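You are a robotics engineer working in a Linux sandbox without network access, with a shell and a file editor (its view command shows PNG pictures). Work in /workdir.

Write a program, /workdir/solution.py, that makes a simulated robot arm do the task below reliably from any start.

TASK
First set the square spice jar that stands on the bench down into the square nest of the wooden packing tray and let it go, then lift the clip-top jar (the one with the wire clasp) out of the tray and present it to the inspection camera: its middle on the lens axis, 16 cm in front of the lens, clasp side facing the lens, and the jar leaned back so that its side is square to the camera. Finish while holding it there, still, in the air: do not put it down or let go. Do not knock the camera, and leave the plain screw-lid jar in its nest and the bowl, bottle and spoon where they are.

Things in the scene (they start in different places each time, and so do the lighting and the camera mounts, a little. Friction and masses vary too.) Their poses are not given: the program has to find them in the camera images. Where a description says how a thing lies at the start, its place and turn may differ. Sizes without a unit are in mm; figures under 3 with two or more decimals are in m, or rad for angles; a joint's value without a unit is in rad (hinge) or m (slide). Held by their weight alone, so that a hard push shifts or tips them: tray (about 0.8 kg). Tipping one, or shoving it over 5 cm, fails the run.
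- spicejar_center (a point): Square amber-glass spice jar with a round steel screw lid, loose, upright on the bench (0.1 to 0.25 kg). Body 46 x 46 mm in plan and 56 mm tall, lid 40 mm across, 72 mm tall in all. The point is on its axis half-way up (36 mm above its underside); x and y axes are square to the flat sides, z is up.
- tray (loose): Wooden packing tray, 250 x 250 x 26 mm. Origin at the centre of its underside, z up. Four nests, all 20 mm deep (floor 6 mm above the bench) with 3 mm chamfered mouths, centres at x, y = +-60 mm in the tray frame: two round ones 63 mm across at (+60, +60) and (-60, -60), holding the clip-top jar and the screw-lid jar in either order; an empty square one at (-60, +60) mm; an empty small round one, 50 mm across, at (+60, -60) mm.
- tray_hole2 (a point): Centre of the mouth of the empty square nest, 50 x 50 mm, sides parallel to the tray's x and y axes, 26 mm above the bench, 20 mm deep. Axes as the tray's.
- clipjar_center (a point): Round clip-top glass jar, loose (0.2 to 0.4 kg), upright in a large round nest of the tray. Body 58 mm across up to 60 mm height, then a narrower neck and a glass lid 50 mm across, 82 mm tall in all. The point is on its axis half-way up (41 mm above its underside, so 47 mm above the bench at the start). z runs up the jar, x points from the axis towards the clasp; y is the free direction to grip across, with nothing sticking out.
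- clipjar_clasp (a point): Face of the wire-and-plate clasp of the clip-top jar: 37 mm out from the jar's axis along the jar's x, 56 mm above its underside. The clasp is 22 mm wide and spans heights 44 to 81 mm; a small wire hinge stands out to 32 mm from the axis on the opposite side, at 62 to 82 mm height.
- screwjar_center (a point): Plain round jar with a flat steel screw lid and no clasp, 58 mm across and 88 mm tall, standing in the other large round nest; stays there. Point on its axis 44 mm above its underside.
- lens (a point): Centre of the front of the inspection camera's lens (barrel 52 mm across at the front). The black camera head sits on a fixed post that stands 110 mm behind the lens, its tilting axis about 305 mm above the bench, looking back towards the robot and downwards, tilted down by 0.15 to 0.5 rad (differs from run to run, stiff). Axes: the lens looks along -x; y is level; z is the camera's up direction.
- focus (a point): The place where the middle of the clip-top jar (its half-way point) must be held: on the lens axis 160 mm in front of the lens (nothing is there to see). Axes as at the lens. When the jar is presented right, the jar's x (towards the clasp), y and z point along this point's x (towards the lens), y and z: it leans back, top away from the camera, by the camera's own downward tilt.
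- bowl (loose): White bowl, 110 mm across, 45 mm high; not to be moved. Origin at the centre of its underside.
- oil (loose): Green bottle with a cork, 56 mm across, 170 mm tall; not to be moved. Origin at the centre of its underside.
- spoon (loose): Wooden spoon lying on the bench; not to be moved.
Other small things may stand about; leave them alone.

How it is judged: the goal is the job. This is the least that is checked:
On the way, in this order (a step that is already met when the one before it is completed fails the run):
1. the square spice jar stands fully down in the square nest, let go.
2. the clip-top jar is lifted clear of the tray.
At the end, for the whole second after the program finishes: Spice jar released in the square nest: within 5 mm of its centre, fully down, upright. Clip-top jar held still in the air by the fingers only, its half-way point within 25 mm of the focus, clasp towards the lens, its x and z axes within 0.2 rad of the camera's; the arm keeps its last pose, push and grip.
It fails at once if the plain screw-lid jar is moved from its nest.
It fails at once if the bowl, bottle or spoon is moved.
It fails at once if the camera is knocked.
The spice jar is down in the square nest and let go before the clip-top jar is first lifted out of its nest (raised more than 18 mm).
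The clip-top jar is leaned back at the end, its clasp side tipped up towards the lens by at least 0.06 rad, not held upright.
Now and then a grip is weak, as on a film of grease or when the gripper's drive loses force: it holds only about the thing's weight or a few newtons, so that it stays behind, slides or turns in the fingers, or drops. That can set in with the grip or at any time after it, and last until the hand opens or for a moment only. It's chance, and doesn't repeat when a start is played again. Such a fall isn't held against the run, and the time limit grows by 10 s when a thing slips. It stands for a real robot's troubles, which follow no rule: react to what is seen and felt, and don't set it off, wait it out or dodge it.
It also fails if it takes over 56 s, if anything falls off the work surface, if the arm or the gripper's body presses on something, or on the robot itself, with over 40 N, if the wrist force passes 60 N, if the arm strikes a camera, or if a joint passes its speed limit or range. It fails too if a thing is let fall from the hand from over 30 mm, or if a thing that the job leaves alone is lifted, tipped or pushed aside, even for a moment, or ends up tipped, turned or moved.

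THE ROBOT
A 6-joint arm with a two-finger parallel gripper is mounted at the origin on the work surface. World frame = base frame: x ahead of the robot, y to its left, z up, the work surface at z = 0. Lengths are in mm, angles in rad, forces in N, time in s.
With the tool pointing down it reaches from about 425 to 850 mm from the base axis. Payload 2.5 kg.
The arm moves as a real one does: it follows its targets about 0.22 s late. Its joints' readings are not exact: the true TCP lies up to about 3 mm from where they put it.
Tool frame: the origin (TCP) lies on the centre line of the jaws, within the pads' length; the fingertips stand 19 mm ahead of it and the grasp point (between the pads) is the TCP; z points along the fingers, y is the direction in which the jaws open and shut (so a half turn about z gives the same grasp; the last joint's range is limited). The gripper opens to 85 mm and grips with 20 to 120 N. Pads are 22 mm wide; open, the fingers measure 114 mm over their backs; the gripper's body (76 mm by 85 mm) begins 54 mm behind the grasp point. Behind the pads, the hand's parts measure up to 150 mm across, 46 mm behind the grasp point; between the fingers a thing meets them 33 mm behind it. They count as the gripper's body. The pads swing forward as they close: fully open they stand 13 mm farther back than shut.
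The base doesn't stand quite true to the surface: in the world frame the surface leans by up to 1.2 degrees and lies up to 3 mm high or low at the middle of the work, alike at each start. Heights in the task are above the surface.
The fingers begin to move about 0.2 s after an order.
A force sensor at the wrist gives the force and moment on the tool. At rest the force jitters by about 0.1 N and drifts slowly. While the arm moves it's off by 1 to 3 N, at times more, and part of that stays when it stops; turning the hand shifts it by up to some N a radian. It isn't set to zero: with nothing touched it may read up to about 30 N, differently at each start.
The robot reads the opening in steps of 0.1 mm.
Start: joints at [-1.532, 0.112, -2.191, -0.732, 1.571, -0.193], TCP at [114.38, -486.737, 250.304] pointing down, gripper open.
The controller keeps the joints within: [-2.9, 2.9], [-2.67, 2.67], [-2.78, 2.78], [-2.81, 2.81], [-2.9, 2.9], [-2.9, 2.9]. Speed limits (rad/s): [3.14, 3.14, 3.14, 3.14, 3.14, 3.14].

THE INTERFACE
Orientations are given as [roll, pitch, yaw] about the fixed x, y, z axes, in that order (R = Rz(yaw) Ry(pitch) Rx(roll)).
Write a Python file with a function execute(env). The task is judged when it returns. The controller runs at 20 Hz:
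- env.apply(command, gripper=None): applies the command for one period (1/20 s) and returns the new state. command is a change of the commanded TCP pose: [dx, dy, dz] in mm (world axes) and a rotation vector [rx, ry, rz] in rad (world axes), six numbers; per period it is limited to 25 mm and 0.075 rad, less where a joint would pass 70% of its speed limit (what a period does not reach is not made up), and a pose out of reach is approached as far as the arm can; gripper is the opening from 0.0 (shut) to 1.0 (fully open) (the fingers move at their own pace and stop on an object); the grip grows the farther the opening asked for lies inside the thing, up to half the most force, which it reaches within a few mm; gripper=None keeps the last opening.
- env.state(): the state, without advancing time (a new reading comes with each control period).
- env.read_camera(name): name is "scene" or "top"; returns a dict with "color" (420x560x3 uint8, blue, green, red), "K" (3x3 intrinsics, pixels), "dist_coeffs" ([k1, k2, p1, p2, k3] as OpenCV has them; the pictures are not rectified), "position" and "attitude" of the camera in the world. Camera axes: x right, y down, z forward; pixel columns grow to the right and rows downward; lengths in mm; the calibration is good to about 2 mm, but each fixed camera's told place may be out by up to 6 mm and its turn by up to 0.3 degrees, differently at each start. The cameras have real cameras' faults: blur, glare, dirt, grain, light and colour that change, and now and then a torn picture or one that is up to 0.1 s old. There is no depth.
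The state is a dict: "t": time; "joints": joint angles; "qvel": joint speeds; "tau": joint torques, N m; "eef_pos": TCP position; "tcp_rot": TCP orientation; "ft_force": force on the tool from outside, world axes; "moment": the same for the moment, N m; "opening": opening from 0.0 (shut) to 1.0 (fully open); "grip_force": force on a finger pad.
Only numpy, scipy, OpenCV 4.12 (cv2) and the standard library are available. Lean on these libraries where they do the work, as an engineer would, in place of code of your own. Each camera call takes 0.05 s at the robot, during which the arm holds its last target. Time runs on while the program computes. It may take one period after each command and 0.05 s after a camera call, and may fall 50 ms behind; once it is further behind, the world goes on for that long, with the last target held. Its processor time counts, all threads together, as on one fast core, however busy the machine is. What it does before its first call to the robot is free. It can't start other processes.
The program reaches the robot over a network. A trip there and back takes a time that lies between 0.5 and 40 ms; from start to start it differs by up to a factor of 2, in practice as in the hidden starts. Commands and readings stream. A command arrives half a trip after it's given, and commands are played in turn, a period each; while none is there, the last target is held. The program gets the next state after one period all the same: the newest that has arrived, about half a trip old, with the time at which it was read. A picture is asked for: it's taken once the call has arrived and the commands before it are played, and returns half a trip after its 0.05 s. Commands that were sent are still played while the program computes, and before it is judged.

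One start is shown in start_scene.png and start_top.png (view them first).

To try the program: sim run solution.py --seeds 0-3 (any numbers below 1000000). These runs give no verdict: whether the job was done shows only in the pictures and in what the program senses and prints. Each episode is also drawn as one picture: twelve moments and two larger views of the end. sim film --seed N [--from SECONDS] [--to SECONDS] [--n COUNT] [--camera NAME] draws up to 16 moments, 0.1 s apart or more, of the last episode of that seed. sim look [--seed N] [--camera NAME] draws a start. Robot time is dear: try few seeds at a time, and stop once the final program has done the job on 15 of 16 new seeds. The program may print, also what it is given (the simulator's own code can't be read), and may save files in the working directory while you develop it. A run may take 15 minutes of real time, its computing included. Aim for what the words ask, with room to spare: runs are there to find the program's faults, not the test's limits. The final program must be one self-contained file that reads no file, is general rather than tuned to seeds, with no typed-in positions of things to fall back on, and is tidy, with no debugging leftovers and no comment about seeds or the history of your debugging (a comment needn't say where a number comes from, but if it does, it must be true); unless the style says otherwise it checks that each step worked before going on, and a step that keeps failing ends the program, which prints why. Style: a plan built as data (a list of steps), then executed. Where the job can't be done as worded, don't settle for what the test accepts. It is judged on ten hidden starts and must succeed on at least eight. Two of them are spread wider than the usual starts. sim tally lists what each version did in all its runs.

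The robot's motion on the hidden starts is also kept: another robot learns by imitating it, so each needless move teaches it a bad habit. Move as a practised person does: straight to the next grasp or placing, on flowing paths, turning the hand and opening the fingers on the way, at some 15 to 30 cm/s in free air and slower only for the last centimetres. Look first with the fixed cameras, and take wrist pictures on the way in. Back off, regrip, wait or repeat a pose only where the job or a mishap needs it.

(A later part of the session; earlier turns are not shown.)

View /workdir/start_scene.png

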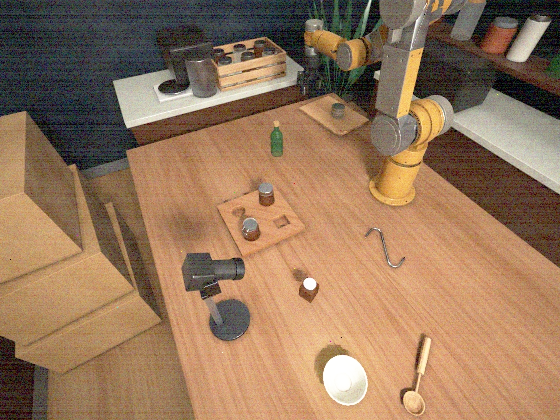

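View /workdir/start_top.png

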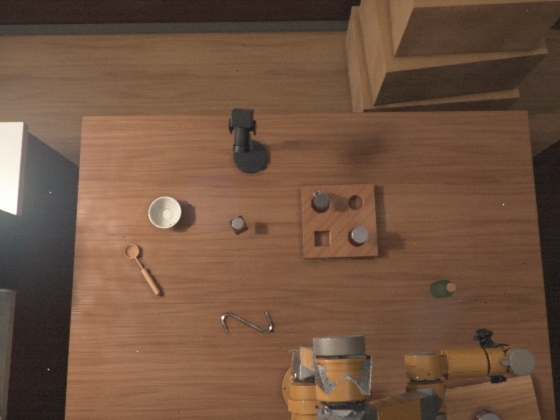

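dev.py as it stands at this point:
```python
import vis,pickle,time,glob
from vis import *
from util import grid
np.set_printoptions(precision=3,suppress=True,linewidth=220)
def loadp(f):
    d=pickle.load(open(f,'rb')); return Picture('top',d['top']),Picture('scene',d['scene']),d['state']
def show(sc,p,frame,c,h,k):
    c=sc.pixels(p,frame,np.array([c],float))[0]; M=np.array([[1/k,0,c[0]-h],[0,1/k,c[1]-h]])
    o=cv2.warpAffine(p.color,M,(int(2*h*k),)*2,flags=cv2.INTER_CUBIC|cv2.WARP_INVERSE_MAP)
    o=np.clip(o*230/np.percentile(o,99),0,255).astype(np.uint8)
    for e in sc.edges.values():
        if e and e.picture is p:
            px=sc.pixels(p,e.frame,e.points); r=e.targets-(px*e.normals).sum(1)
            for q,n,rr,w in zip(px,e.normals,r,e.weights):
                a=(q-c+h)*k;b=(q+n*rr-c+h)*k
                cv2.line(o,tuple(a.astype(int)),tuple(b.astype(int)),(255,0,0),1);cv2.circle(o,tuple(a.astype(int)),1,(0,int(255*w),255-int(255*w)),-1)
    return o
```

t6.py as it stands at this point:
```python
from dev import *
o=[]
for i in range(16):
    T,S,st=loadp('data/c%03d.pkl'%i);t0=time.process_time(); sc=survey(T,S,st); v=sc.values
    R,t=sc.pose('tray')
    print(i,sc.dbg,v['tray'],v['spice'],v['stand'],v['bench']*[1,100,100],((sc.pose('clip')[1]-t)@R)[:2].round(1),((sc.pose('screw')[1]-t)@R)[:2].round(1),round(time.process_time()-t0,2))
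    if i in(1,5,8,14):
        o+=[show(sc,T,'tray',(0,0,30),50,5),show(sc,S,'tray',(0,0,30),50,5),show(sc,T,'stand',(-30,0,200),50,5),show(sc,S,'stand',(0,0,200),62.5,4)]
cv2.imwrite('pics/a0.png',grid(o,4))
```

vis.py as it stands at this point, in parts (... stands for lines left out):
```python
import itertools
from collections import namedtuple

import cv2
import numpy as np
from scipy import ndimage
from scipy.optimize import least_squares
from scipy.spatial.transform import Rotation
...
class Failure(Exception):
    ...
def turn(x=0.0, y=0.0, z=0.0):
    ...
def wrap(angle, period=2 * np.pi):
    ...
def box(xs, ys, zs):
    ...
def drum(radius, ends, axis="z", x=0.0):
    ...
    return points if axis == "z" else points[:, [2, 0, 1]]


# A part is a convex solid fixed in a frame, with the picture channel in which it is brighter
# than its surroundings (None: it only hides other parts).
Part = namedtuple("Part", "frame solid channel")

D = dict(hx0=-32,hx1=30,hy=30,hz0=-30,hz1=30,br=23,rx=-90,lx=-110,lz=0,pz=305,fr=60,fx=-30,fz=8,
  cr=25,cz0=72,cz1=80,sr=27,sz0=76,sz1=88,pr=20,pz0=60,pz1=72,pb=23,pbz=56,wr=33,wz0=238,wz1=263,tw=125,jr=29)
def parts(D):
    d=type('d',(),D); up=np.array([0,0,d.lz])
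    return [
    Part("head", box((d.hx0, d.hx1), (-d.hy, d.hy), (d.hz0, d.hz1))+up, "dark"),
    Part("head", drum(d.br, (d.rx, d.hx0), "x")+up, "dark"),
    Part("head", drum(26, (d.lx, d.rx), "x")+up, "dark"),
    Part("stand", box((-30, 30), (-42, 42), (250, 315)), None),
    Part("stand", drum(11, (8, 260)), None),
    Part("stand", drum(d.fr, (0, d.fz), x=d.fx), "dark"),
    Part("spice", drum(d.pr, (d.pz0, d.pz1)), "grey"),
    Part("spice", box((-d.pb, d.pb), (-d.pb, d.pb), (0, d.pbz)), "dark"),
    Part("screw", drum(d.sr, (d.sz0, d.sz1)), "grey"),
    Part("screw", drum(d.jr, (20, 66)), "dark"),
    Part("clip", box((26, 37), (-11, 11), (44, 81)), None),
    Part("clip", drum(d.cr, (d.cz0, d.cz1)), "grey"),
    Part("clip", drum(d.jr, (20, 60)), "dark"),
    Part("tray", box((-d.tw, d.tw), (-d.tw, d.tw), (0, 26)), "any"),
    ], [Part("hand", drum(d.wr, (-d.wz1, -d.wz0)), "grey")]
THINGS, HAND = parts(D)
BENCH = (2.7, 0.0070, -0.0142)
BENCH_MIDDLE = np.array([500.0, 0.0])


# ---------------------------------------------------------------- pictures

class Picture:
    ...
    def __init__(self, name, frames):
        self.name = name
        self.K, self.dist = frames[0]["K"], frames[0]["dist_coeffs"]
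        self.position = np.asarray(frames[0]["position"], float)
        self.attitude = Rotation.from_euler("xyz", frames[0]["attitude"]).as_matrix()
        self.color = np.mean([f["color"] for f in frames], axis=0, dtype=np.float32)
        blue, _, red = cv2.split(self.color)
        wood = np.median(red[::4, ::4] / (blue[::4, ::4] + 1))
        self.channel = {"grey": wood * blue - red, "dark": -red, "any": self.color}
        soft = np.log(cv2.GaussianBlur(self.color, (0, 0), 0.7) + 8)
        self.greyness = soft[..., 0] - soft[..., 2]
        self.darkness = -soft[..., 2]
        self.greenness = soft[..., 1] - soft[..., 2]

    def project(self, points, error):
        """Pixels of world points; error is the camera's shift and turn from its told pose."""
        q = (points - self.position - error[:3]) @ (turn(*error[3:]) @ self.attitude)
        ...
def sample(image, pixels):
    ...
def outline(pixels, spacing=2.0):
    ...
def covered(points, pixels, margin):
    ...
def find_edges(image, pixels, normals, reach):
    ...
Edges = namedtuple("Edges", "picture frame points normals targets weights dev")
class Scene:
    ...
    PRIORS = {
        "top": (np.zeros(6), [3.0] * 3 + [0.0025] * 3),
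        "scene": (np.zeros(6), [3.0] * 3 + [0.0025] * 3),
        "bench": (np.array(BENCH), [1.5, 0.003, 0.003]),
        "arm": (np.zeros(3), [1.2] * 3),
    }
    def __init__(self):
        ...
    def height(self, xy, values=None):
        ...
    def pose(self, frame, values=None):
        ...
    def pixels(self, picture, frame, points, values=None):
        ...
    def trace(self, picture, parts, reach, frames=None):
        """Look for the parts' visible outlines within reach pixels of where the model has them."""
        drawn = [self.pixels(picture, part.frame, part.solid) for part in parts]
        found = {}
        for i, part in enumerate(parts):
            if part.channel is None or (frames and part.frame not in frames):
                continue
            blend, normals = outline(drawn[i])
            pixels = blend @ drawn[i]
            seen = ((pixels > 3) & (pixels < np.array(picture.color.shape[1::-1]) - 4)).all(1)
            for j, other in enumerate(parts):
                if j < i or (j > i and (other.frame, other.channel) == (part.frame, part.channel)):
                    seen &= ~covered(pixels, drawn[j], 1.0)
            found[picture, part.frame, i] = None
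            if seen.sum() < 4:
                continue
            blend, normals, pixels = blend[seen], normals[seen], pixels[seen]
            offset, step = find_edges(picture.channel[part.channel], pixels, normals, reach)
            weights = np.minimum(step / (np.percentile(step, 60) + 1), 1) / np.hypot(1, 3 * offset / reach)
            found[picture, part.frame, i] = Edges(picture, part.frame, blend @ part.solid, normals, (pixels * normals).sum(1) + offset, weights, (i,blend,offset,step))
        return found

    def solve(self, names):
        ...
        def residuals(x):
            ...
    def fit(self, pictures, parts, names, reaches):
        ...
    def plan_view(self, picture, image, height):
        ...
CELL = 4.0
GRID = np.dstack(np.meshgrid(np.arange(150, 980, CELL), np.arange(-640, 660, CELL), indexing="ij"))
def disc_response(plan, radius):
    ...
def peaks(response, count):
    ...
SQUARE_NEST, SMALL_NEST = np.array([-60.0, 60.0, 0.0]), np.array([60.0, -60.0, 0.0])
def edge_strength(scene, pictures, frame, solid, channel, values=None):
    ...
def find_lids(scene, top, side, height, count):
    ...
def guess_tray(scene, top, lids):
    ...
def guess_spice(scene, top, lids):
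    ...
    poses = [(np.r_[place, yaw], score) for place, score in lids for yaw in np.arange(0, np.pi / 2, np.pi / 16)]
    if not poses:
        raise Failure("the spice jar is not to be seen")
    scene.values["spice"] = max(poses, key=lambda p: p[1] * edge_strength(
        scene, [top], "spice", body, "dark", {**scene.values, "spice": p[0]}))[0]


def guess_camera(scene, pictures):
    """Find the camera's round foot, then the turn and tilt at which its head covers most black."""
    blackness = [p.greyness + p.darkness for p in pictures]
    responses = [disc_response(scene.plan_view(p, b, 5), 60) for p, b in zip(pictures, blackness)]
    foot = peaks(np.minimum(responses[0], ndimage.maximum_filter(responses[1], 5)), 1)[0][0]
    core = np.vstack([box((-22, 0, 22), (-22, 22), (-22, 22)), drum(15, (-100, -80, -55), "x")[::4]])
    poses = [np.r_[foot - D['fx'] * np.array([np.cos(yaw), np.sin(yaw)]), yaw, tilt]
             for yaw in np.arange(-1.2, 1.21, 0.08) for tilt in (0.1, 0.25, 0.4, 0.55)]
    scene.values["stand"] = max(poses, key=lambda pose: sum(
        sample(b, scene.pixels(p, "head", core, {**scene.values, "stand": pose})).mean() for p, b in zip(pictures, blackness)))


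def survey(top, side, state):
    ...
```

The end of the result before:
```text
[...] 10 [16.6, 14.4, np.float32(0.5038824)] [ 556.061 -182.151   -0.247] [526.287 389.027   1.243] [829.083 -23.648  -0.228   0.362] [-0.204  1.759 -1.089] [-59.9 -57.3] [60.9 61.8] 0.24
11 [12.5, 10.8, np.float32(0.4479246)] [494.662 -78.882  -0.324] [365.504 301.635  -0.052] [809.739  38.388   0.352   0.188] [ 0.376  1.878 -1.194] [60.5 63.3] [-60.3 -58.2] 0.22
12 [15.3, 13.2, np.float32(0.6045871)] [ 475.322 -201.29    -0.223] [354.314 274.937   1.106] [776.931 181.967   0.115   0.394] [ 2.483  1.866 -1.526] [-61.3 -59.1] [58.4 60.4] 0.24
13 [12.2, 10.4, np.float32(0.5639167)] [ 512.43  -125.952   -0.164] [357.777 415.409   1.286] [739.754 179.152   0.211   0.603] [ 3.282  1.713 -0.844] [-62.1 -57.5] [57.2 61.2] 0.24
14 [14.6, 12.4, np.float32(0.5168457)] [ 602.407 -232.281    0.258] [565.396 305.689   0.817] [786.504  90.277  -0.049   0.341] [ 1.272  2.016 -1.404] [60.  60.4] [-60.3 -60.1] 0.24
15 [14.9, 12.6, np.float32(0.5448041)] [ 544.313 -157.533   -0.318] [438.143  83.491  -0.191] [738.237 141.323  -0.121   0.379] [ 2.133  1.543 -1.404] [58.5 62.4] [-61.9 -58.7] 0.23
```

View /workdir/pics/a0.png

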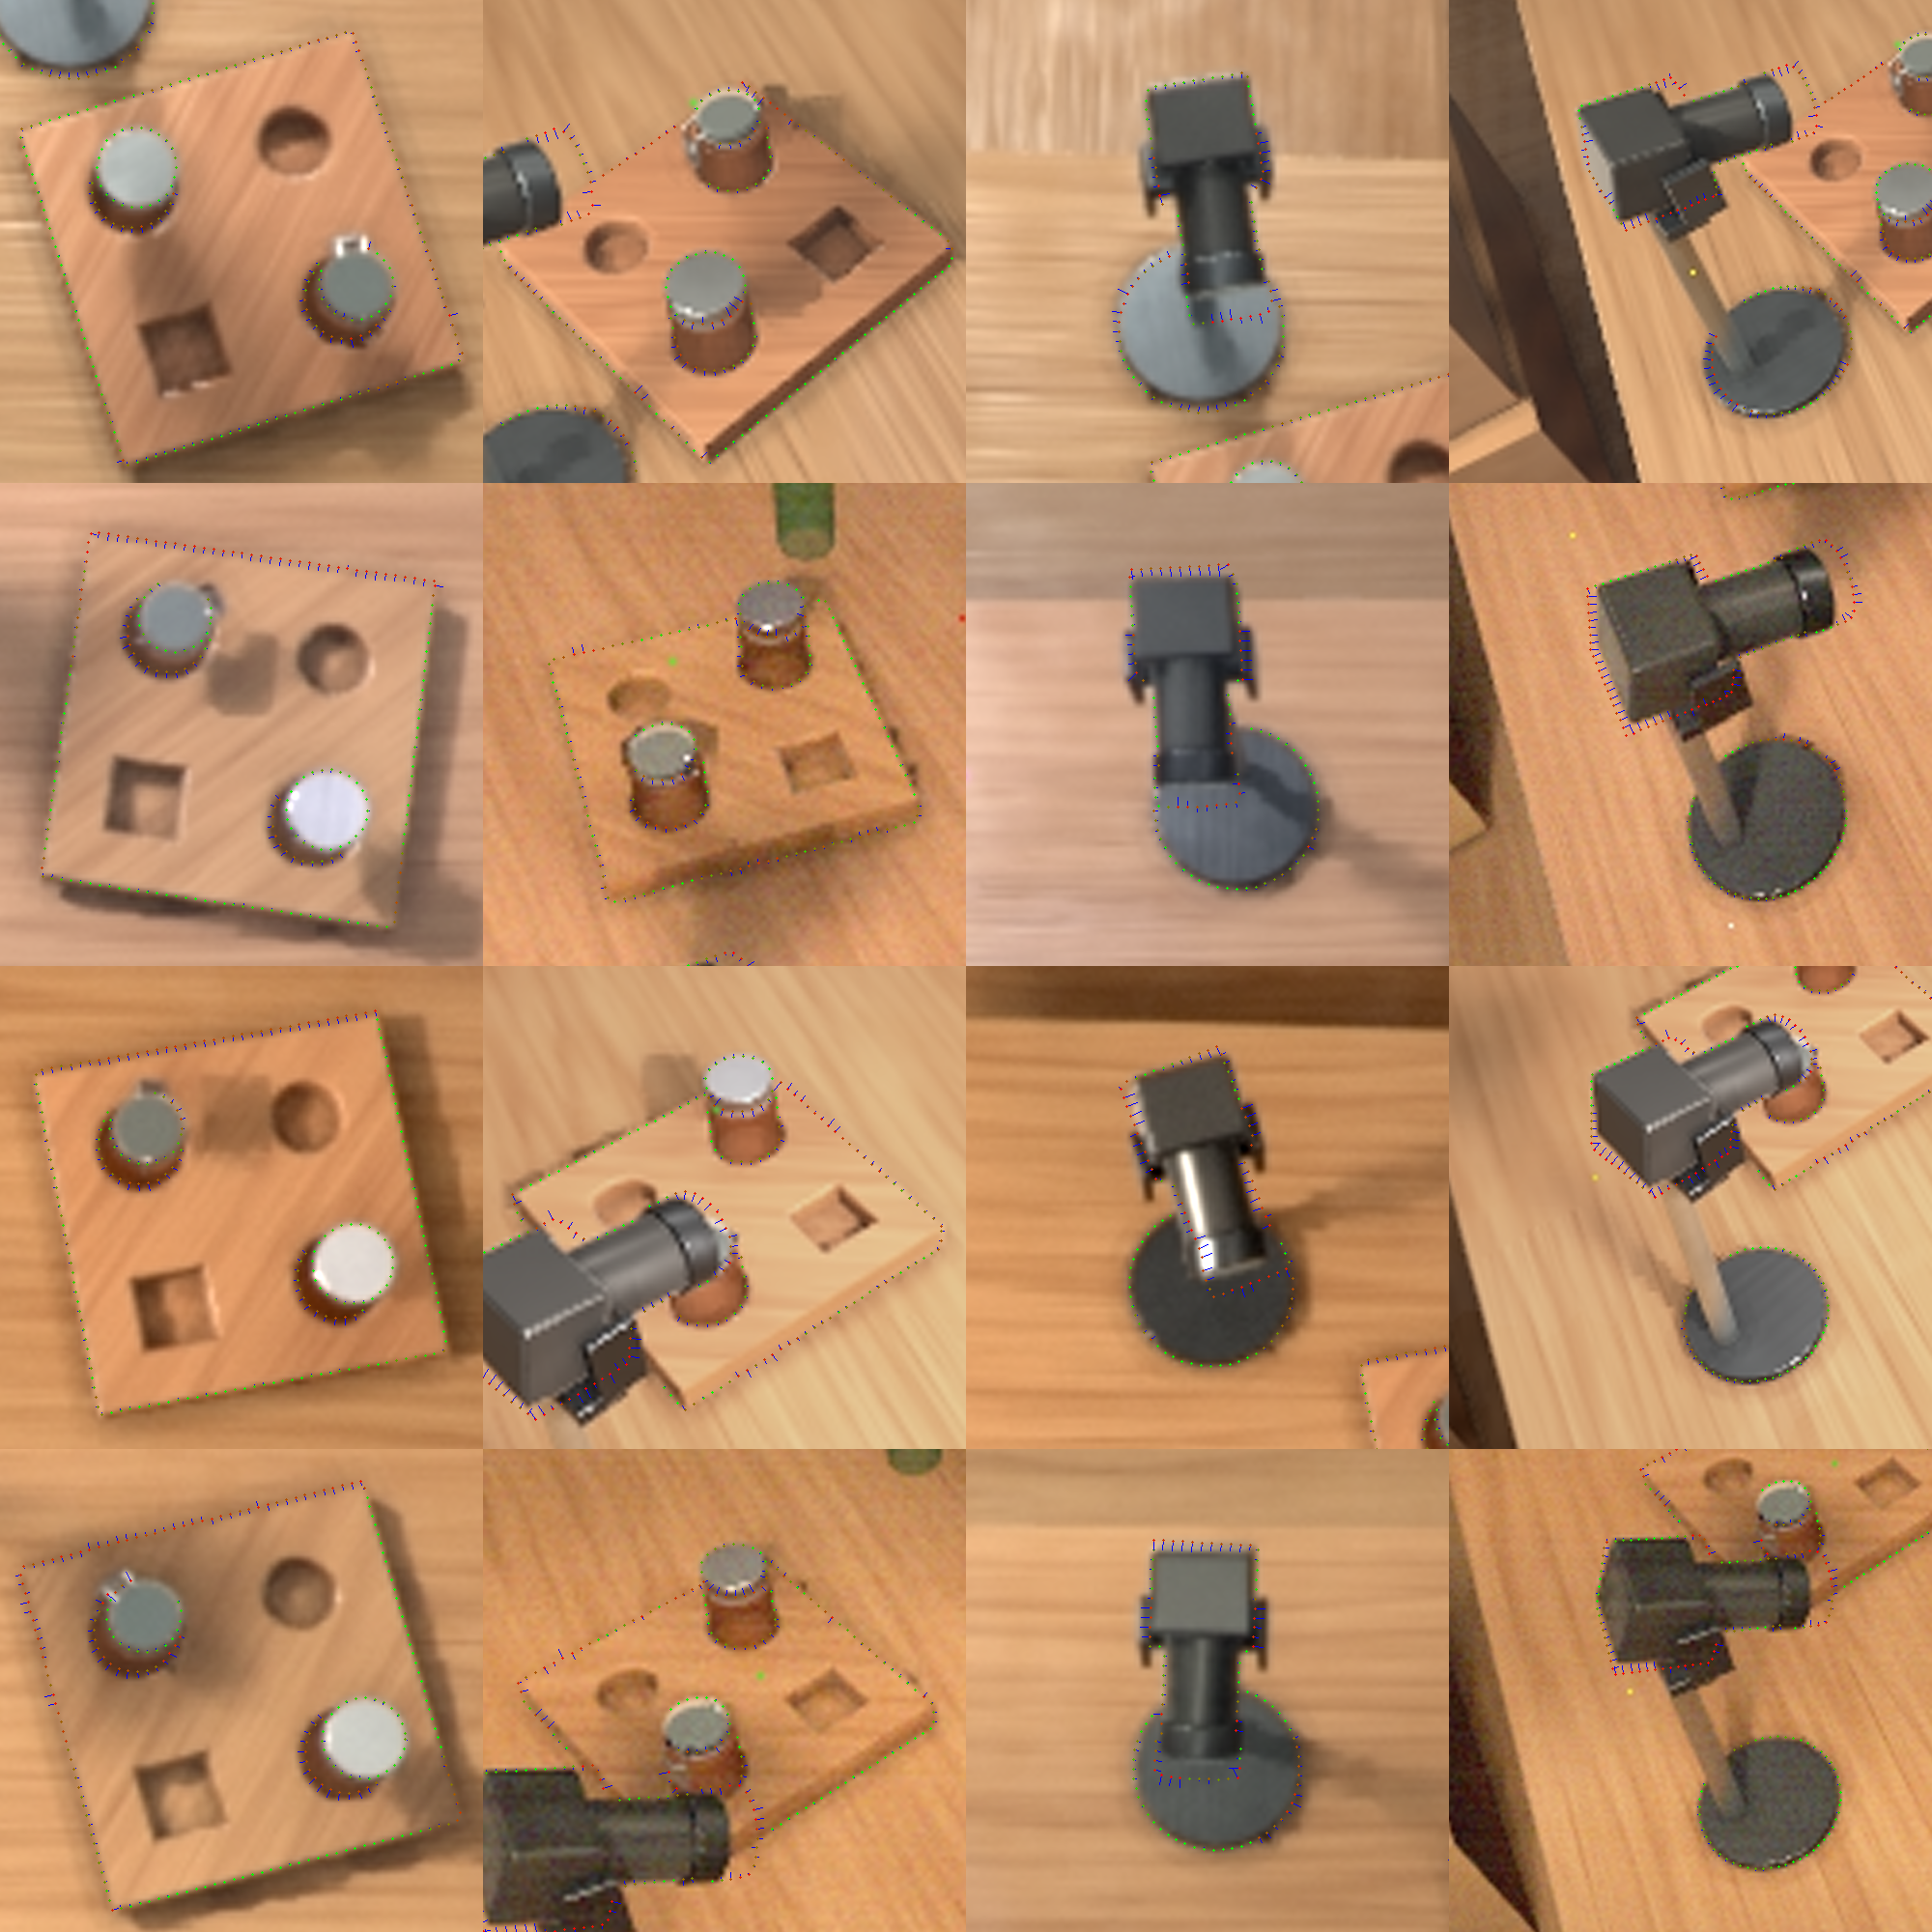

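```bash
cd /workdir; python3 - <<'E'
s=open('vis.py').read()
s=s.replace('''    Part("stand", box((-30, 30), (-42, 42), (250, 315)), None),
''','').replace('''    return [
    Part("head", box''','''    return [
    Part("stand", box((-24, 24), (-40, 40), (262, 308)), None),
    Part("head", box''')
s=s.replace("hx0=-32,hx1=30","hx0=-25,hx1=33").replace("rx=-90,lx=-110,lz=0","rx=-78,lx=-97,lz=3").replace("sz0=76","sz0=79").replace('drum(d.jr, (20, 66))','drum(d.jr, (d.jz, d.sbz))').replace('drum(d.jr, (20, 60))','drum(d.jr, (d.jz, d.cbz))').replace("jr=29","jr=30,jz=20,sbz=66,cbz=60")
s=s.replace("THINGS, HAND = parts(D)","import os,json\nif os.path.exists('D.json'): D.update(json.load(open('D.json')))\nTHINGS, HAND = parts(D)")
open('vis.py','w').write(s)
E
cat > dims.py <<'E'
from dev import *
import json,sys
from scipy.linalg import lstsq
keys=[k for k in D if k[0]!='w' and k not in('tw',)]
data=[loadp(f) for f in sorted(glob.glob('data/c*.pkl'))]
D0=dict(D)
for it in range(int(sys.argv[1])):
    H=np.zeros((len(keys),)*2);g=np.zeros(len(keys));tot=0;out=[]
    for T,S,st in data:
        sc=survey(T,S,st); names=list(sc.values); sp=np.cumsum([len(sc.values[n]) for n in names])[:-1]
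        x0=np.concatenate([sc.values[n] for n in names]); E=[e for e in sc.edges.values() if e]
        def res(x,P):
            v=dict(zip(names,np.split(x,sp)))
            r=[(v[n]-m)/s for n,(m,s) in sc.PRIORS.items()]+[0.01*(x-x0)]
            for e in E:
                px=sc.pixels(e.picture,e.frame,e.dev[1]@P[e.dev[0]].solid,v); r.append(((px*e.normals).sum(1)-e.targets)*e.weights/0.5)
            return np.concatenate(r)
        P=parts(D)[0]; r0=res(x0,P); tot+=(r0**2).sum()
        A=np.array([(res(x0+1e-5*e,P)-r0)/1e-5 for e in np.eye(len(x0))]).T
        B=[]
        for k in keys:
            D[k]+=0.01;B.append((res(x0,parts(D)[0])-r0)/0.01);D[k]-=0.01
        B=np.array(B).T; M=np.c_[B,r0]; M=M-A@lstsq(A,M)[0]
        H+=M[:,:-1].T@M[:,:-1];g+=M[:,:-1].T@M[:,-1]
        out.append(np.r_[sc.values['bench']*[1,100,100],sc.values['top'][:3],sc.values['scene'][:3],sc.values['stand'][3]])
    pri=np.array([1/0.3**2 if k in('pz','pz1','sz1','pbz') else 1/4. for k in keys]); nom={**D,'pz':305,'pz1':72,'sz1':88,'pbz':56}
    d=-np.linalg.solve(H+np.diag(pri),g+pri*np.array([D[k]-nom[k] for k in keys]))
    for k,x in zip(keys,d): D[k]=float(D[k]+x)
    vis.THINGS[:]=parts(D)[0]
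    print(round(tot),{k:round(D[k],1) for k in keys}); print(np.mean(out,0),np.std(out,0))
print(np.array(out)[:,-1])
json.dump(D,open('D.json','w'))
E
OMP_NUM_THREADS=1 python3 dims.py 8; python3 t6.py
```

View /workdir/pics/a0.png

```text
2905 {'hx0': -23.6, 'hx1': 30.7, 'hy': 28.1, 'hz0': -30.1, 'hz1': 28.5, 'br': 22.5, 'rx': -78.9, 'lx': -96.1, 'lz': 6.1, 'pz': 305.0, 'fr': 60.2, 'fx': -26.1, 'fz': 8.5, 'cr': 24.3, 'cz0': 68.1, 'cz1': 81.3, 'sr': 27.1, 'sz0': 84.2, 'sz1': 88.0, 'pr': 19.2, 'pz0': 67.1, 'pz1': 71.9, 'pb': 22.5, 'pbz': 56.0, 'jr': 30.8, 'jz': 16.7, 'sbz': 65.0, 'cbz': 57.1}
[ 1.341  1.363 -1.455 -0.815 -0.436  3.742  0.737  0.505  1.695  0.344] [1.379 0.346 0.279 1.525 1.216 4.632 1.558 1.235 1.797 0.109]
2132 {'hx0': -23.0, 'hx1': 29.6, 'hy': 28.8, 'hz0': -27.3, 'hz1': 26.6, 'br': 22.4, 'rx': -79.0, 'lx': -94.0, 'lz': 6.2, 'pz': 305.0, 'fr': 60.2, 'fx': -23.4, 'fz': 8.6, 'cr': 24.1, 'cz0': 66.1, 'cz1': 81.7, 'sr': 27.2, 'sz0': 85.7, 'sz1': 88.0, 'pr': 19.2, 'pz0': 69.1, 'pz1': 71.8, 'pb': 22.3, 'pbz': 56.0, 'jr': 31.2, 'jz': 16.8, 'sbz': 63.9, 'cbz': 53.2}
[ 0.986  0.935 -1.523 -1.056 -1.097  4.4    0.989  1.195  2.455  0.367] [1.142 0.164 0.268 1.41  1.156 4.231 1.423 1.178 1.56  0.095]
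1697 {'hx0': -22.0, 'hx1': 30.0, 'hy': 29.2, 'hz0': -26.7, 'hz1': 25.6, 'br': 22.4, 'rx': -78.3, 'lx': -92.8, 'lz': 5.9, 'pz': 305.0, 'fr': 60.2, 'fx': -22.2, 'fz': 8.6, 'cr': 24.0, 'cz0': 65.1, 'cz1': 81.8, 'sr': 27.2, 'sz0': 86.2, 'sz1': 87.9, 'pr': 19.2, 'pz0': 69.7, 'pz1': 71.8, 'pb': 22.3, 'pbz': 56.0, 'jr': 31.4, 'jz': 16.9, 'sbz': 62.4, 'cbz': 49.8}
[ 1.305  0.63  -1.496 -0.729 -1.112  3.459  0.695  1.191  2.119  0.356] [1.07  0.13  0.247 1.253 0.923 4.107 1.258 0.963 1.723 0.102]
1623 {'hx0': -20.9, 'hx1': 30.7, 'hy': 29.4, 'hz0': -26.5, 'hz1': 25.4, 'br': 22.4, 'rx': -77.7, 'lx': -91.8, 'lz': 5.5, 'pz': 305.0, 'fr': 60.3, 'fx': -21.3, 'fz': 8.6, 'cr': 24.0, 'cz0': 64.7, 'cz1': 81.8, 'sr': 27.3, 'sz0': 86.3, 'sz1': 87.9, 'pr': 19.2, 'pz0': 69.9, 'pz1': 71.8, 'pb': 22.3, 'pbz': 56.0, 'jr': 31.5, 'jz': 17.1, 'sbz': 60.3, 'cbz': 46.7}
[ 1.52   0.574 -1.474 -0.643 -0.932  2.874  0.617  0.999  1.846  0.356] [1.033 0.134 0.249 1.244 0.996 4.056 1.247 1.028 1.75  0.108]
1642 {'hx0': -19.9, 'hx1': 31.3, 'hy': 29.4, 'hz0': -26.4, 'hz1': 25.5, 'br': 22.4, 'rx': -77.5, 'lx': -91.2, 'lz': 5.2, 'pz': 305.0, 'fr': 60.3, 'fx': -20.5, 'fz': 8.5, 'cr': 24.0, 'cz0': 64.6, 'cz1': 81.8, 'sr': 27.3, 'sz0': 86.3, 'sz1': 87.9, 'pr': 19.2, 'pz0': 69.9, 'pz1': 71.8, 'pb': 22.3, 'pbz': 56.0, 'jr': 31.6, 'jz': 17.3, 'sbz': 58.5, 'cbz': 44.5}
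[ 1.554  0.585 -1.45  -0.641 -0.719  2.838  0.616  0.783  1.748  0.362] [1.019 0.159 0.252 1.238 1.374 3.97  1.242 1.4   1.733 0.122]
1662 {'hx0': -19.0, 'hx1': 31.8, 'hy': 29.5, 'hz0': -26.4, 'hz1': 25.5, 'br': 22.4, 'rx': -76.7, 'lx': -90.5, 'lz': 5.1, 'pz': 304.9, 'fr': 60.3, 'fx': -19.8, 'fz': 8.4, 'cr': 24.0, 'cz0': 64.7, 'cz1': 81.9, 'sr': 27.3, 'sz0': 86.3, 'sz1': 88.0, 'pr': 19.2, 'pz0': 69.9, 'pz1': 71.8, 'pb': 22.3, 'pbz': 56.0, 'jr': 31.6, 'jz': 17.4, 'sbz': 56.8, 'cbz': 42.1}
[ 1.616  0.584 -1.428 -0.677 -0.597  2.635  0.653  0.656  1.7    0.373] [1.001 0.146 0.285 1.259 1.453 3.926 1.262 1.477 1.716 0.128]
1659 {'hx0': -18.3, 'hx1': 32.4, 'hy': 29.5, 'hz0': -26.5, 'hz1': 25.4, 'br': 22.4, 'rx': -76.1, 'lx': -89.9, 'lz': 4.9, 'pz': 304.9, 'fr': 60.3, 'fx': -19.2, 'fz': 8.4, 'cr': 24.0, 'cz0': 64.6, 'cz1': 81.8, 'sr': 27.3, 'sz0': 86.4, 'sz1': 88.0, 'pr': 19.2, 'pz0': 69.9, 'pz1': 71.8, 'pb': 22.3, 'pbz': 56.0, 'jr': 31.7, 'jz': 17.5, 'sbz': 55.3, 'cbz': 39.7}
[ 1.595  0.567 -1.432 -0.659 -0.556  2.598  0.635  0.616  1.821  0.374] [1.002 0.148 0.287 1.271 1.502 3.937 1.273 1.525 1.731 0.129]
1660 {'hx0': -17.6, 'hx1': 32.9, 'hy': 29.5, 'hz0': -26.4, 'hz1': 25.4, 'br': 22.4, 'rx': -75.5, 'lx': -89.4, 'lz': 4.7, 'pz': 304.9, 'fr': 60.3, 'fx': -18.6, 'fz': 8.3, 'cr': 24.0, 'cz0': 64.6, 'cz1': 81.8, 'sr': 27.3, 'sz0': 86.3, 'sz1': 88.0, 'pr': 19.2, 'pz0': 69.9, 'pz1': 71.8, 'pb': 22.3, 'pbz': 56.0, 'jr': 31.8, 'jz': 17.6, 'sbz': 53.8, 'cbz': 37.6}
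[ 1.572  0.565 -1.43  -0.67  -0.551  2.663  0.645  0.612  1.851  0.374] [1.008 0.148 0.285 1.243 1.52  3.954 1.245 1.543 1.739 0.13 ]
[0.22  0.264 0.479 0.651 0.456 0.274 0.22  0.243 0.218 0.42  0.502 0.23  0.477 0.416 0.445 0.467]
0 [14.7, 13.0, np.float32(0.55076456)] [ 510.932 -278.785   -0.34 ] [389.045 308.542   1.071] [750.534 157.104  -0.326   0.22 ] [ 2.391  0.415 -1.422] [-61.1 -59.3] [58.6 60.8] 0.24
1 [16.1, 13.8, np.float32(0.36768055)] [ 631.121 -102.319    0.314] [492.711 128.854   0.15 ] [839.662  23.47    0.174   0.263] [-0.999  0.49  -1.526] [-60.3 -59.8] [59.4 61.2] 0.24
2 [17.3, 15.0, np.float32(0.48005962)] [ 615.558 -166.721   -0.285] [508.366 335.424   0.442] [865.369  26.819   0.059   0.482] [ 0.802  0.495 -0.865] [-61.6 -58.3] [58.2 61.9] 0.24
3 [15.1, 13.1, 1.3, 1.2, np.float32(0.58187675)] [ 522.319 -221.426    0.057] [531.078 224.698   0.01 ] [838.595 189.674  -0.222   0.647] [ 1.874  0.87  -1.359] [-60.8 -59.9] [59.  61.1] 0.23
4 [12.4, 10.6, np.float32(0.61870575)] [ 639.293 -245.135   -0.297] [492.842 260.304   0.277] [841.299  -7.3     0.112   0.456] [ 0.628  0.478 -1.199] [-59.6 -58.6] [59.8 62.2] 0.24
5 [15.6, 13.2, 1.8, 1.8, np.float32(0.44324303)] [ 568.947 -203.385   -0.152] [474.933 230.531   0.997] [806.458 202.2     0.051   0.274] [ 1.728  0.416 -1.67 ] [59.2 60.5] [-62.  -59.5] 0.24
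6 [16.2, 14.4, np.float32(0.64600897)] [ 591.804 -196.718   -0.085] [613.699 271.406   1.17 ] [770.404 218.709   0.101   0.221] [ 1.962  0.647 -1.658] [60.1 60.8] [-60.8 -59.4] 0.24
7 [13.9, 11.7, np.float32(0.45086002)] [522.983 -11.763  -0.191] [378.881 207.479   0.018] [820.513  39.566  -0.183   0.241] [ 3.57   0.508 -1.814] [-64.2 -59.3] [54.8 59.7] 0.24
8 [11.4, 9.9, 1.7, 1.7, np.float32(0.5500159)] [ 589.072 -170.256    0.201] [494.794 390.041   0.008] [765.469  93.361   0.287   0.217] [ 1.035  0.648 -1.852] [59.3 60.9] [-62.1 -58.9] 0.23
9 [16.5, 14.2, np.float32(0.42405558)] [ 466.746 -308.187    0.194] [437.016 300.229   0.507] [780.938 147.477  -0.166   0.42 ] [ 1.777  0.688 -1.274] [60.7 60.6] [-60.  -58.9] 0.24
10 [16.6, 14.4, np.float32(0.5038824)] [ 560.893 -180.973   -0.248] [531.596 389.296   1.251] [824.909 -20.245  -0.142   0.498] [ 1.203  0.651 -1.001] [-59.9 -58.8] [59.4 61.6] 0.24
11 [12.5, 10.8, np.float32(0.4479246)] [500.852 -78.151  -0.324] [372.484 301.674   0.293] [808.453  33.107   0.333   0.229] [ 0.689  0.322 -1.769] [60.2 61.4] [-61.2 -58.7] 0.23
12 [15.3, 13.2, np.float32(0.6045871)] [ 480.059 -203.129   -0.228] [359.133 273.925   1.142] [772.942 178.369   0.112   0.481] [ 1.734  0.748 -1.538] [-61.2 -59.8] [57.6 60.7] 0.24
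13 [12.2, 10.4, np.float32(0.5639167)] [ 514.821 -126.689   -0.172] [362.279 415.673   1.3  ] [735.026 169.009  -0.181   0.418] [ 2.609  0.568 -1.503] [-61.1 -59.8] [57.8 60.3] 0.25
14 [14.6, 12.4, np.float32(0.5168457)] [ 608.362 -232.025    0.253] [571.031 306.095   0.783] [781.713  89.93   -0.035   0.445] [ 2.107  0.677 -1.215] [59.  60.9] [-61.3 -58.9] 0.24
15 [14.9, 12.6, np.float32(0.5448041)] [ 547.82  -159.723   -0.319] [440.61   81.702   0.218] [731.451 139.935  -0.128   0.468] [ 2.106  0.366 -1.285] [58.7 61. ] [-62.6 -58.9] 0.24
```

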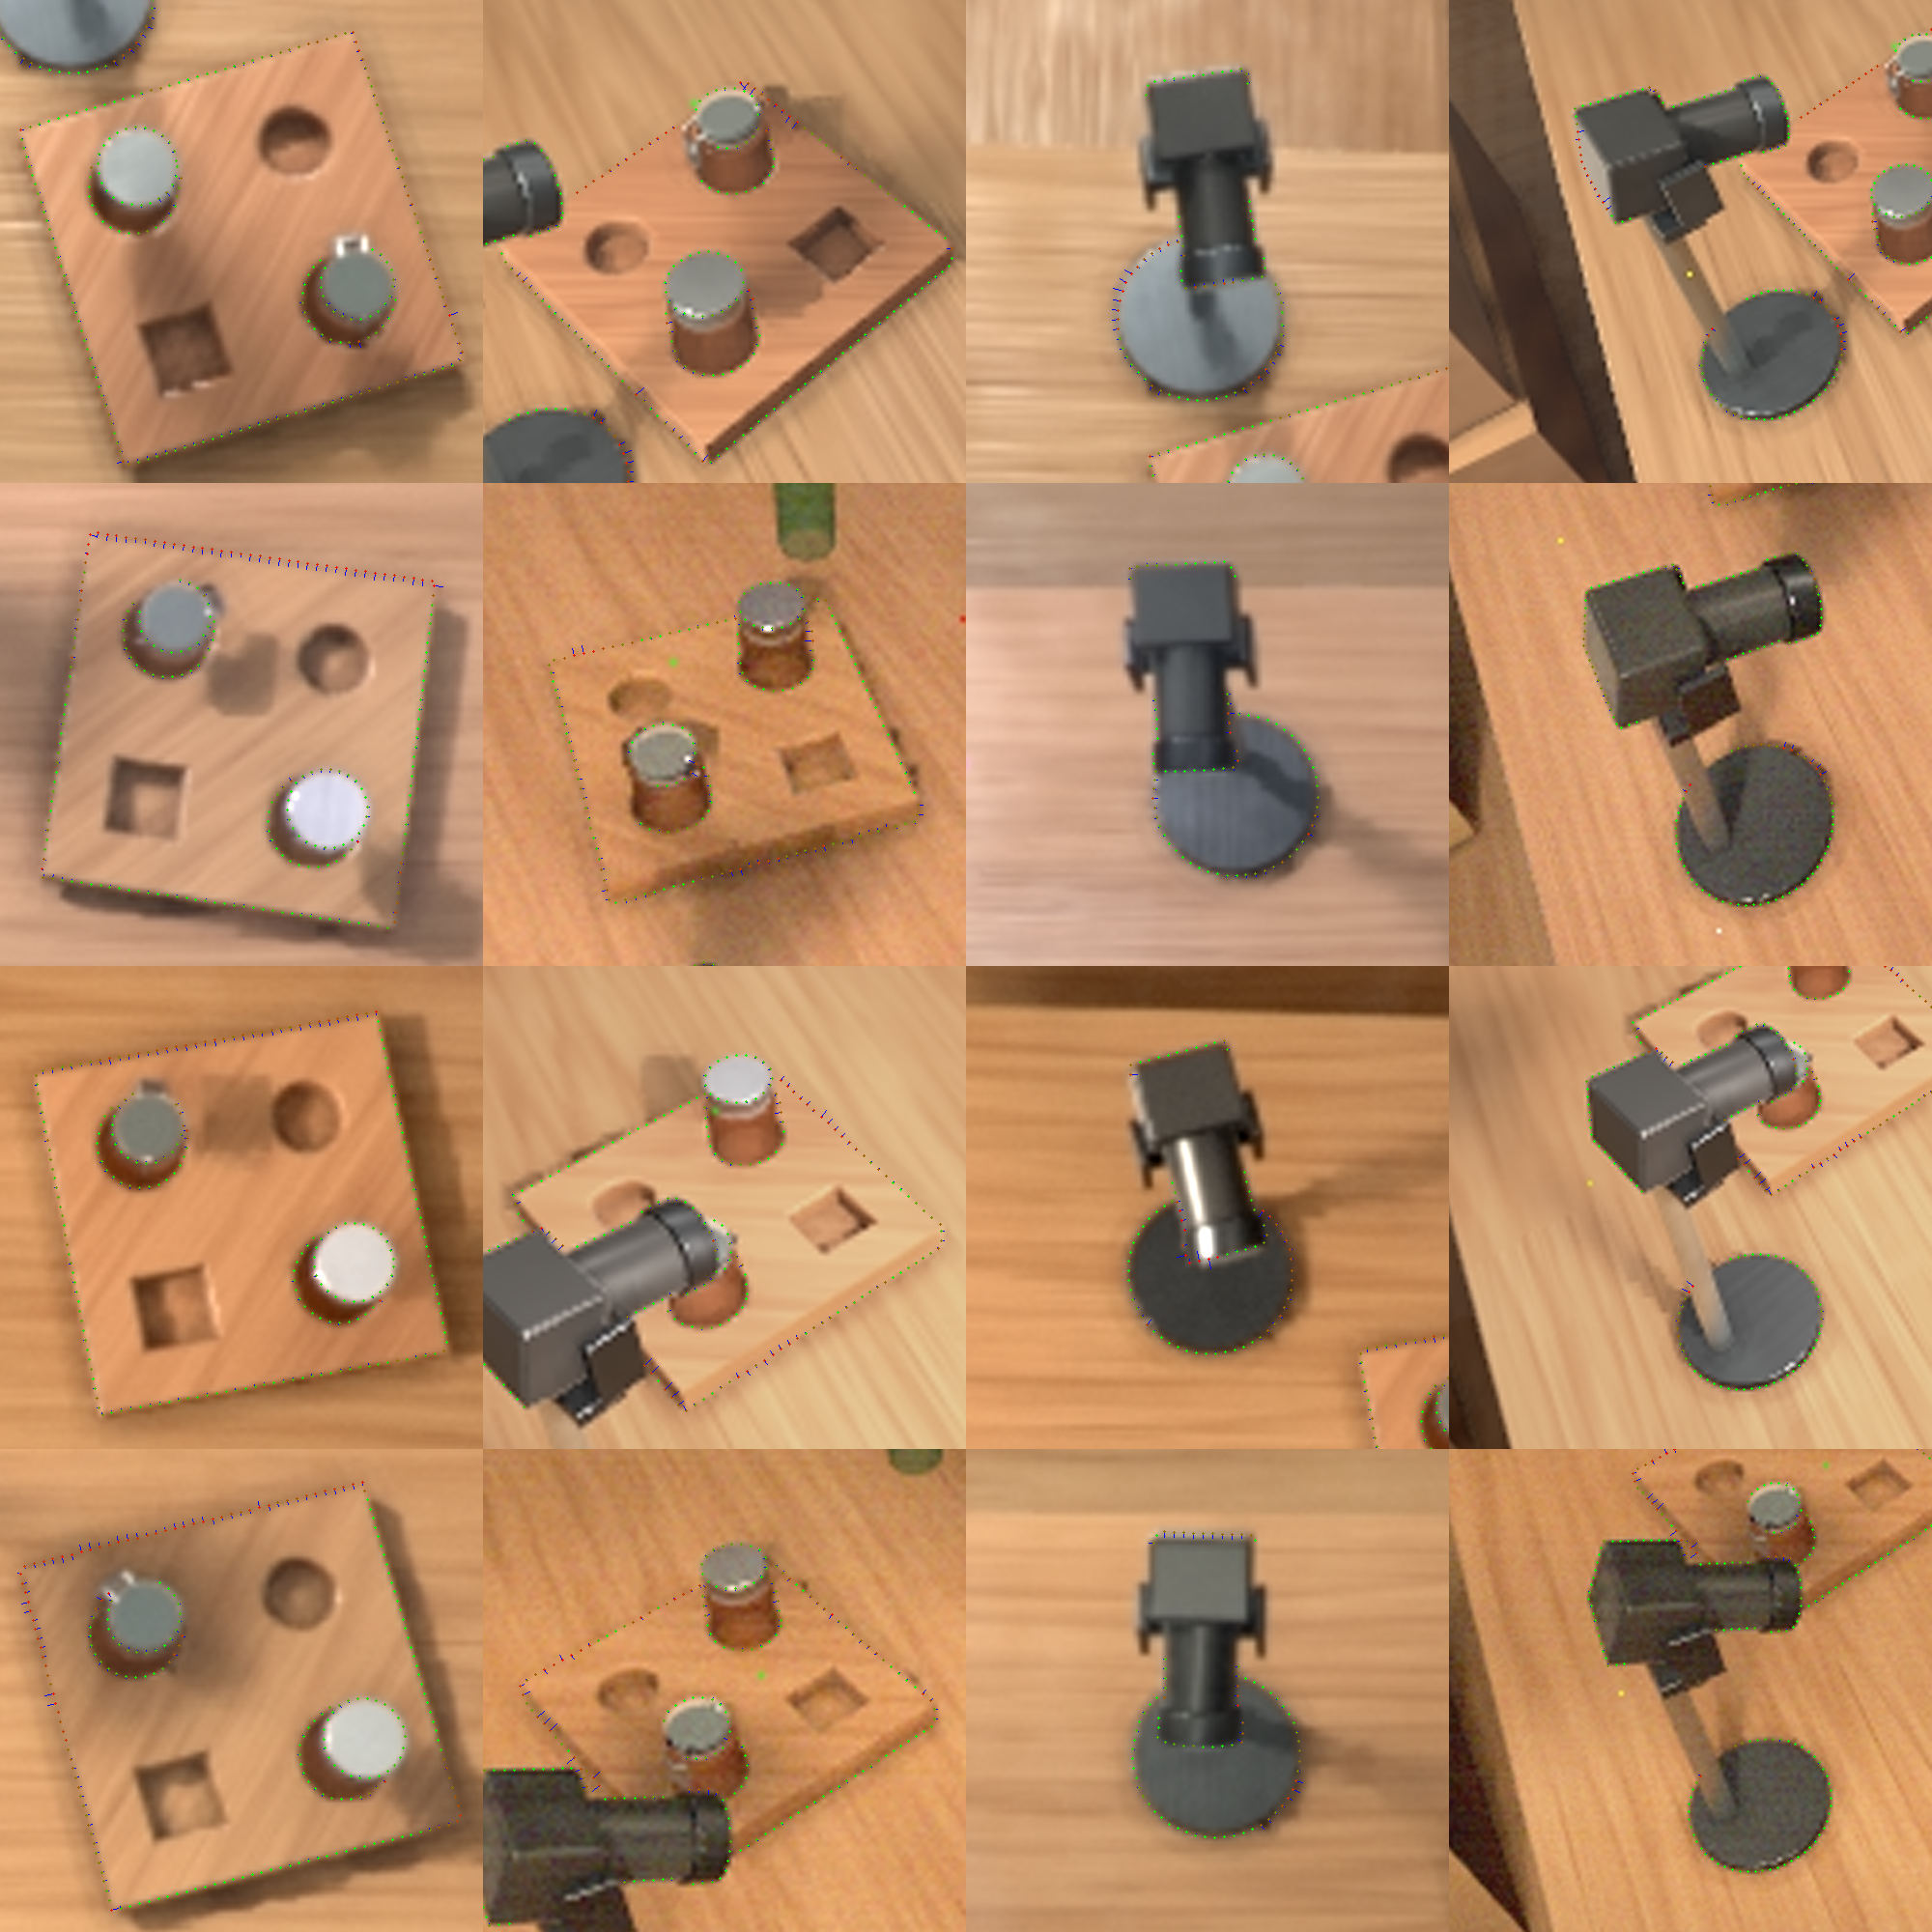

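```bash
cd /workdir; python3 - <<'E'
s=open('vis.py').read()
s=s.replace('''        self.greenness = soft[..., 1] - soft[..., 2]
''','''        self.greenness = soft[..., 1] - soft[..., 2]
        self.channel["red"] = -100*(self.greyness + D.get('kg',1)*self.greenness)
        self.channel["black"] = 50*(self.greyness + self.darkness)
        self.channel["neutral"] = 100*self.greyness
''')
s=s.replace('''(0, 26)), "any")''','''(0, 26)), os.environ.get("TC","any"))''').replace("import itertools","import itertools,os")
s=s.replace('x=d.fx), "dark")','x=d.fx), os.environ.get("FC","neutral"))').replace('+up, "dark")','+up, os.environ.get("HC","black"))')
a=s.index('def guess_camera');
s=s[:a]+'''def best_pose(scene, name, poses, score):
    scene.values[name] = max(poses, key=lambda pose: score({**scene.values, name: pose}))


def turn_spice(scene, pictures):
    body = box((-23, 23), (-23, 23), (0, 56))
    poses = [np.r_[scene.values["spice"][:2], yaw] for yaw in np.arange(0, np.pi / 2, np.pi / 24)]
    best_pose(scene, "spice", poses, lambda values: edge_strength(scene, pictures, "spice", body, "dark", values))


def guess_stand(scene, pictures):
    """Find the camera's round foot."""
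    responses = [disc_response(scene.plan_view(p, p.channel["black"], 5), 60) for p in pictures]
    foot = peaks(np.minimum(responses[0], ndimage.maximum_filter(responses[1], 5)), 1)[0][0]
    scene.values["stand"] = np.r_[foot - (D['fx'],0), 0.0, 0.3]


def turn_head(scene, pictures):
    """Find the turn and tilt at which the camera's head covers most black."""
    rotation,origin=scene.pose("stand")
    foot=(origin+rotation[:,0]*D['fx'])[:2]
    core = np.vstack([box((-14, 8, 30), (-26, 26), (-18, 26)), drum(20, (-85, -70, -55,-40), "x")[::4]+(0,0,4)])
    poses = [np.r_[foot - D['fx'] * np.array([np.cos(yaw), np.sin(yaw)]), yaw, tilt]
             for yaw in np.arange(-1.2, 1.21, 0.08) for tilt in (0.15, 0.25, 0.35, 0.45, 0.55)]
    best_pose(scene, "stand", poses, lambda values: sum(
        sample(p.channel["black"], scene.pixels(p, "head", core, values)).mean() for p in pictures))


def survey(top, side, state):
    scene = Scene()
    lids = find_lids(scene, top, side, 82, 6)
    guess_tray(scene, top, lids)
    guess_spice(scene, top, [lid for lid in find_lids(scene, top, side, 70, 6)
                             if np.abs(turn(z=-scene.values["tray"][2])[:2, :2] @ (lid[0] - scene.values["tray"][:2])).max() > 135])
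    guess_stand(scene, (top, side))
    turn_head(scene, (top, side))
    names = ["top", "scene", "bench", "spice", "clip", "screw", "stand"]
    coarse = [part if part.channel == "grey" or part.frame=="stand" else part._replace(channel=None) for part in THINGS[:-1]]
    scene.fit((top, side), coarse, names, (7, 4, 3))
    turn_spice(scene, (top, side))
    turn_head(scene, (top, side))
    a,b=scene.values["clip"][:2],scene.values["screw"][:2]
    scene.values["tray"]=np.r_[(a+b)/2, scene.values["tray"][2]+wrap(np.arctan2(*(a - b)[::-1]) - np.pi / 4-scene.values["tray"][2],np.pi)]
    scene.fit((top, side), THINGS, names + ["tray"], (3, 2.5, 2, 2, 1.5))
    return scene
'''
s=s.replace("/ np.hypot(1, 3 * offset / reach)","/ np.hypot(1, 3 * offset / reach)*(0.4 if part.frame in ('tray','head','stand') else 1)")
open('vis.py','w').write(s)
s=open('t6.py').read()
s=s.replace("o=[]","o=[];Q=[]").replace("    if i in","    a=((sc.pose('clip')[1]-t)@R)[:2];b=((sc.pose('screw')[1]-t)@R)[:2];Q.append(np.r_[(a+b)/2,abs(a-b)/2-60])\n    if i in")+"print(np.mean(Q,0),np.std(Q,0))\n"
open('t6.py','w').write(s)
E
export OMP_NUM_THREADS=1; sed -i "s/k not in('tw',)/k not in('tw','sbz','cbz')/" dims.py; sed -i 's/"sbz": [0-9.]*/"sbz": 58/;s/"cbz": [0-9.]*/"cbz": 50/' D.json; python3 dims.py 8 | tail -5; python3 t6.py; TC=red python3 t6.py | tail -1
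```

```text
721 {'hx0': -13.3, 'hx1': 33.0, 'hy': 29.0, 'hz0': -26.0, 'hz1': 24.8, 'br': 21.6, 'rx': -77.9, 'lx': -87.7, 'lz': 3.5, 'pz': 305.0, 'fr': 57.3, 'fx': -17.7, 'fz': 10.9, 'cr': 23.9, 'cz0': 64.5, 'cz1': 81.8, 'sr': 27.2, 'sz0': 86.1, 'sz1': 87.9, 'pr': 19.1, 'pz0': 69.2, 'pz1': 71.6, 'pb': 22.3, 'pbz': 55.9, 'jr': 31.4, 'jz': 17.1}
[ 2.254  0.648 -1.369 -0.17  -0.218  0.78   0.159  0.242  1.004  0.351] [0.393 0.102 0.153 1.161 0.689 1.726 1.163 0.696 1.636 0.105]
720 {'hx0': -13.1, 'hx1': 33.3, 'hy': 29.1, 'hz0': -26.0, 'hz1': 24.7, 'br': 21.6, 'rx': -78.1, 'lx': -87.5, 'lz': 3.5, 'pz': 305.0, 'fr': 57.3, 'fx': -17.5, 'fz': 11.0, 'cr': 23.9, 'cz0': 64.5, 'cz1': 81.7, 'sr': 27.2, 'sz0': 86.1, 'sz1': 87.9, 'pr': 19.1, 'pz0': 69.2, 'pz1': 71.6, 'pb': 22.3, 'pbz': 55.9, 'jr': 31.4, 'jz': 17.1}
[ 2.268  0.646 -1.371 -0.174 -0.222  0.724  0.163  0.245  1.006  0.35 ] [0.397 0.102 0.151 1.162 0.696 1.734 1.165 0.703 1.631 0.105]
[0.237 0.28  0.308 0.495 0.445 0.279 0.214 0.211 0.232 0.421 0.418 0.243 0.494 0.415 0.429 0.481]
0 [14.7, 13.0, np.float32(0.55076456)] [ 509.838 -278.16    -0.339] [388.947 308.421   1.078] [748.911 158.124  -0.323   0.235] [ 2.975  0.54  -1.23 ] [-59.9 -58.9] [59.7 61. ] 0.35
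1 [16.1, 13.8, np.float32(0.36768055)] [ 629.356 -100.422    0.317] [491.206 130.056   0.137] [836.194  25.686   0.186   0.28 ] [ 1.175  0.675 -1.411] [-60.3 -58.6] [59.2 61.5] 0.34
2 [17.3, 15.0, np.float32(0.48005962)] [ 613.296 -162.741   -0.284] [507.51  337.542   0.441] [862.773  26.426  -0.147   0.309] [ 1.812  0.581 -1.22 ] [-60.5 -58.4] [59.2 61.4] 0.34
3 [15.1, 13.1, 1.3, 1.2, np.float32(0.58187675)] [ 522.9   -220.484    0.058] [531.66  225.251   0.01 ] [837.808 189.008  -0.351   0.493] [ 2.475  0.717 -1.507] [-61.1 -59.7] [58.6 60.8] 0.33
4 [12.4, 10.6, np.float32(0.61870575)] [ 638.224 -242.194   -0.297] [492.105 260.96    0.277] [838.747  -6.072   0.092   0.447] [ 2.191  0.555 -1.246] [-59.4 -58.6] [59.5 61.7] 0.34
5 [15.6, 13.2, 1.8, 1.8, np.float32(0.44324303)] [ 568.818 -202.684   -0.15 ] [474.824 230.987   0.996] [804.794 203.155   0.052   0.28 ] [ 2.385  0.51  -1.503] [59.2 60.7] [-61.9 -59.2] 0.34
6 [16.2, 14.4, np.float32(0.64600897)] [ 591.9   -196.322   -0.085] [613.696 271.34    1.171] [768.827 219.006   0.096   0.214] [ 2.476  0.737 -1.449] [60.4 61.1] [-60.5 -59. ] 0.33
7 [13.9, 11.7, np.float32(0.45086002)] [518.757 -13.009  -0.195] [379.031 206.394   0.011] [820.599  38.537  -0.201   0.215] [ 2.327  0.557 -1.506] [-59.6 -59.3] [59.4 60.7] 0.35
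8 [11.4, 9.9, 1.7, 1.7, np.float32(0.5500159)] [ 589.748 -169.044    0.2  ] [495.36  390.149   0.012] [763.776  93.929   0.285   0.23 ] [ 2.115  0.69  -1.669] [58.4 61. ] [-62.4 -58.7] 0.33
9 [16.5, 14.2, np.float32(0.42405558)] [ 466.329 -307.227    0.194] [436.544 300.046   0.493] [779.066 147.785  -0.177   0.42 ] [ 2.467  0.732 -1.182] [60.7 60.9] [-59.5 -58.7] 0.35
10 [16.6, 14.4, np.float32(0.5038824)] [ 559.784 -178.379   -0.247] [530.652 390.372   1.252] [822.219 -20.478  -0.234   0.419] [ 1.992  0.67  -1.296] [-59.6 -58.7] [59.4 61.1] 0.34
11 [12.5, 10.8, np.float32(0.4479246)] [501.955 -77.028  -0.325] [372.867 301.844   0.296] [806.221  34.598   0.335   0.242] [ 2.21   0.437 -1.562] [58.7 61.2] [-62.2 -58.7] 0.35
12 [15.3, 13.2, np.float32(0.6045871)] [ 479.996 -202.581   -0.227] [358.854 273.937   1.147] [771.474 179.427   0.125   0.496] [ 2.458  0.829 -1.395] [-61.3 -59.5] [57.4 60.6] 0.34
13 [12.2, 10.4, np.float32(0.5639167)] [ 513.839 -126.947   -0.173] [361.776 415.514   1.305] [733.132 169.376  -0.181   0.417] [ 2.64   0.742 -1.37 ] [-60.6 -59.7] [58.  60.7] 0.34
14 [14.6, 12.4, np.float32(0.5168457)] [ 608.681 -231.453    0.253] [570.621 305.709   0.801] [780.152  89.226  -0.067   0.432] [ 2.632  0.604 -1.116] [58.5 61. ] [-61.5 -58.8] 0.35
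15 [14.9, 12.6, np.float32(0.5448041)] [ 546.467 -159.007   -0.318] [439.156  82.318   0.231] [729.09  140.839  -0.115   0.48 ] [ 2.03   0.729 -1.258] [58.4 61.1] [-62.5 -58.8] 0.34
[-0.887  1.039 -0.076 -0.01 ] [0.843 0.332 0.416 0.125]
[ 0.701  4.396 -0.171 -0.096] [3.289 1.731 0.422 0.257]
```

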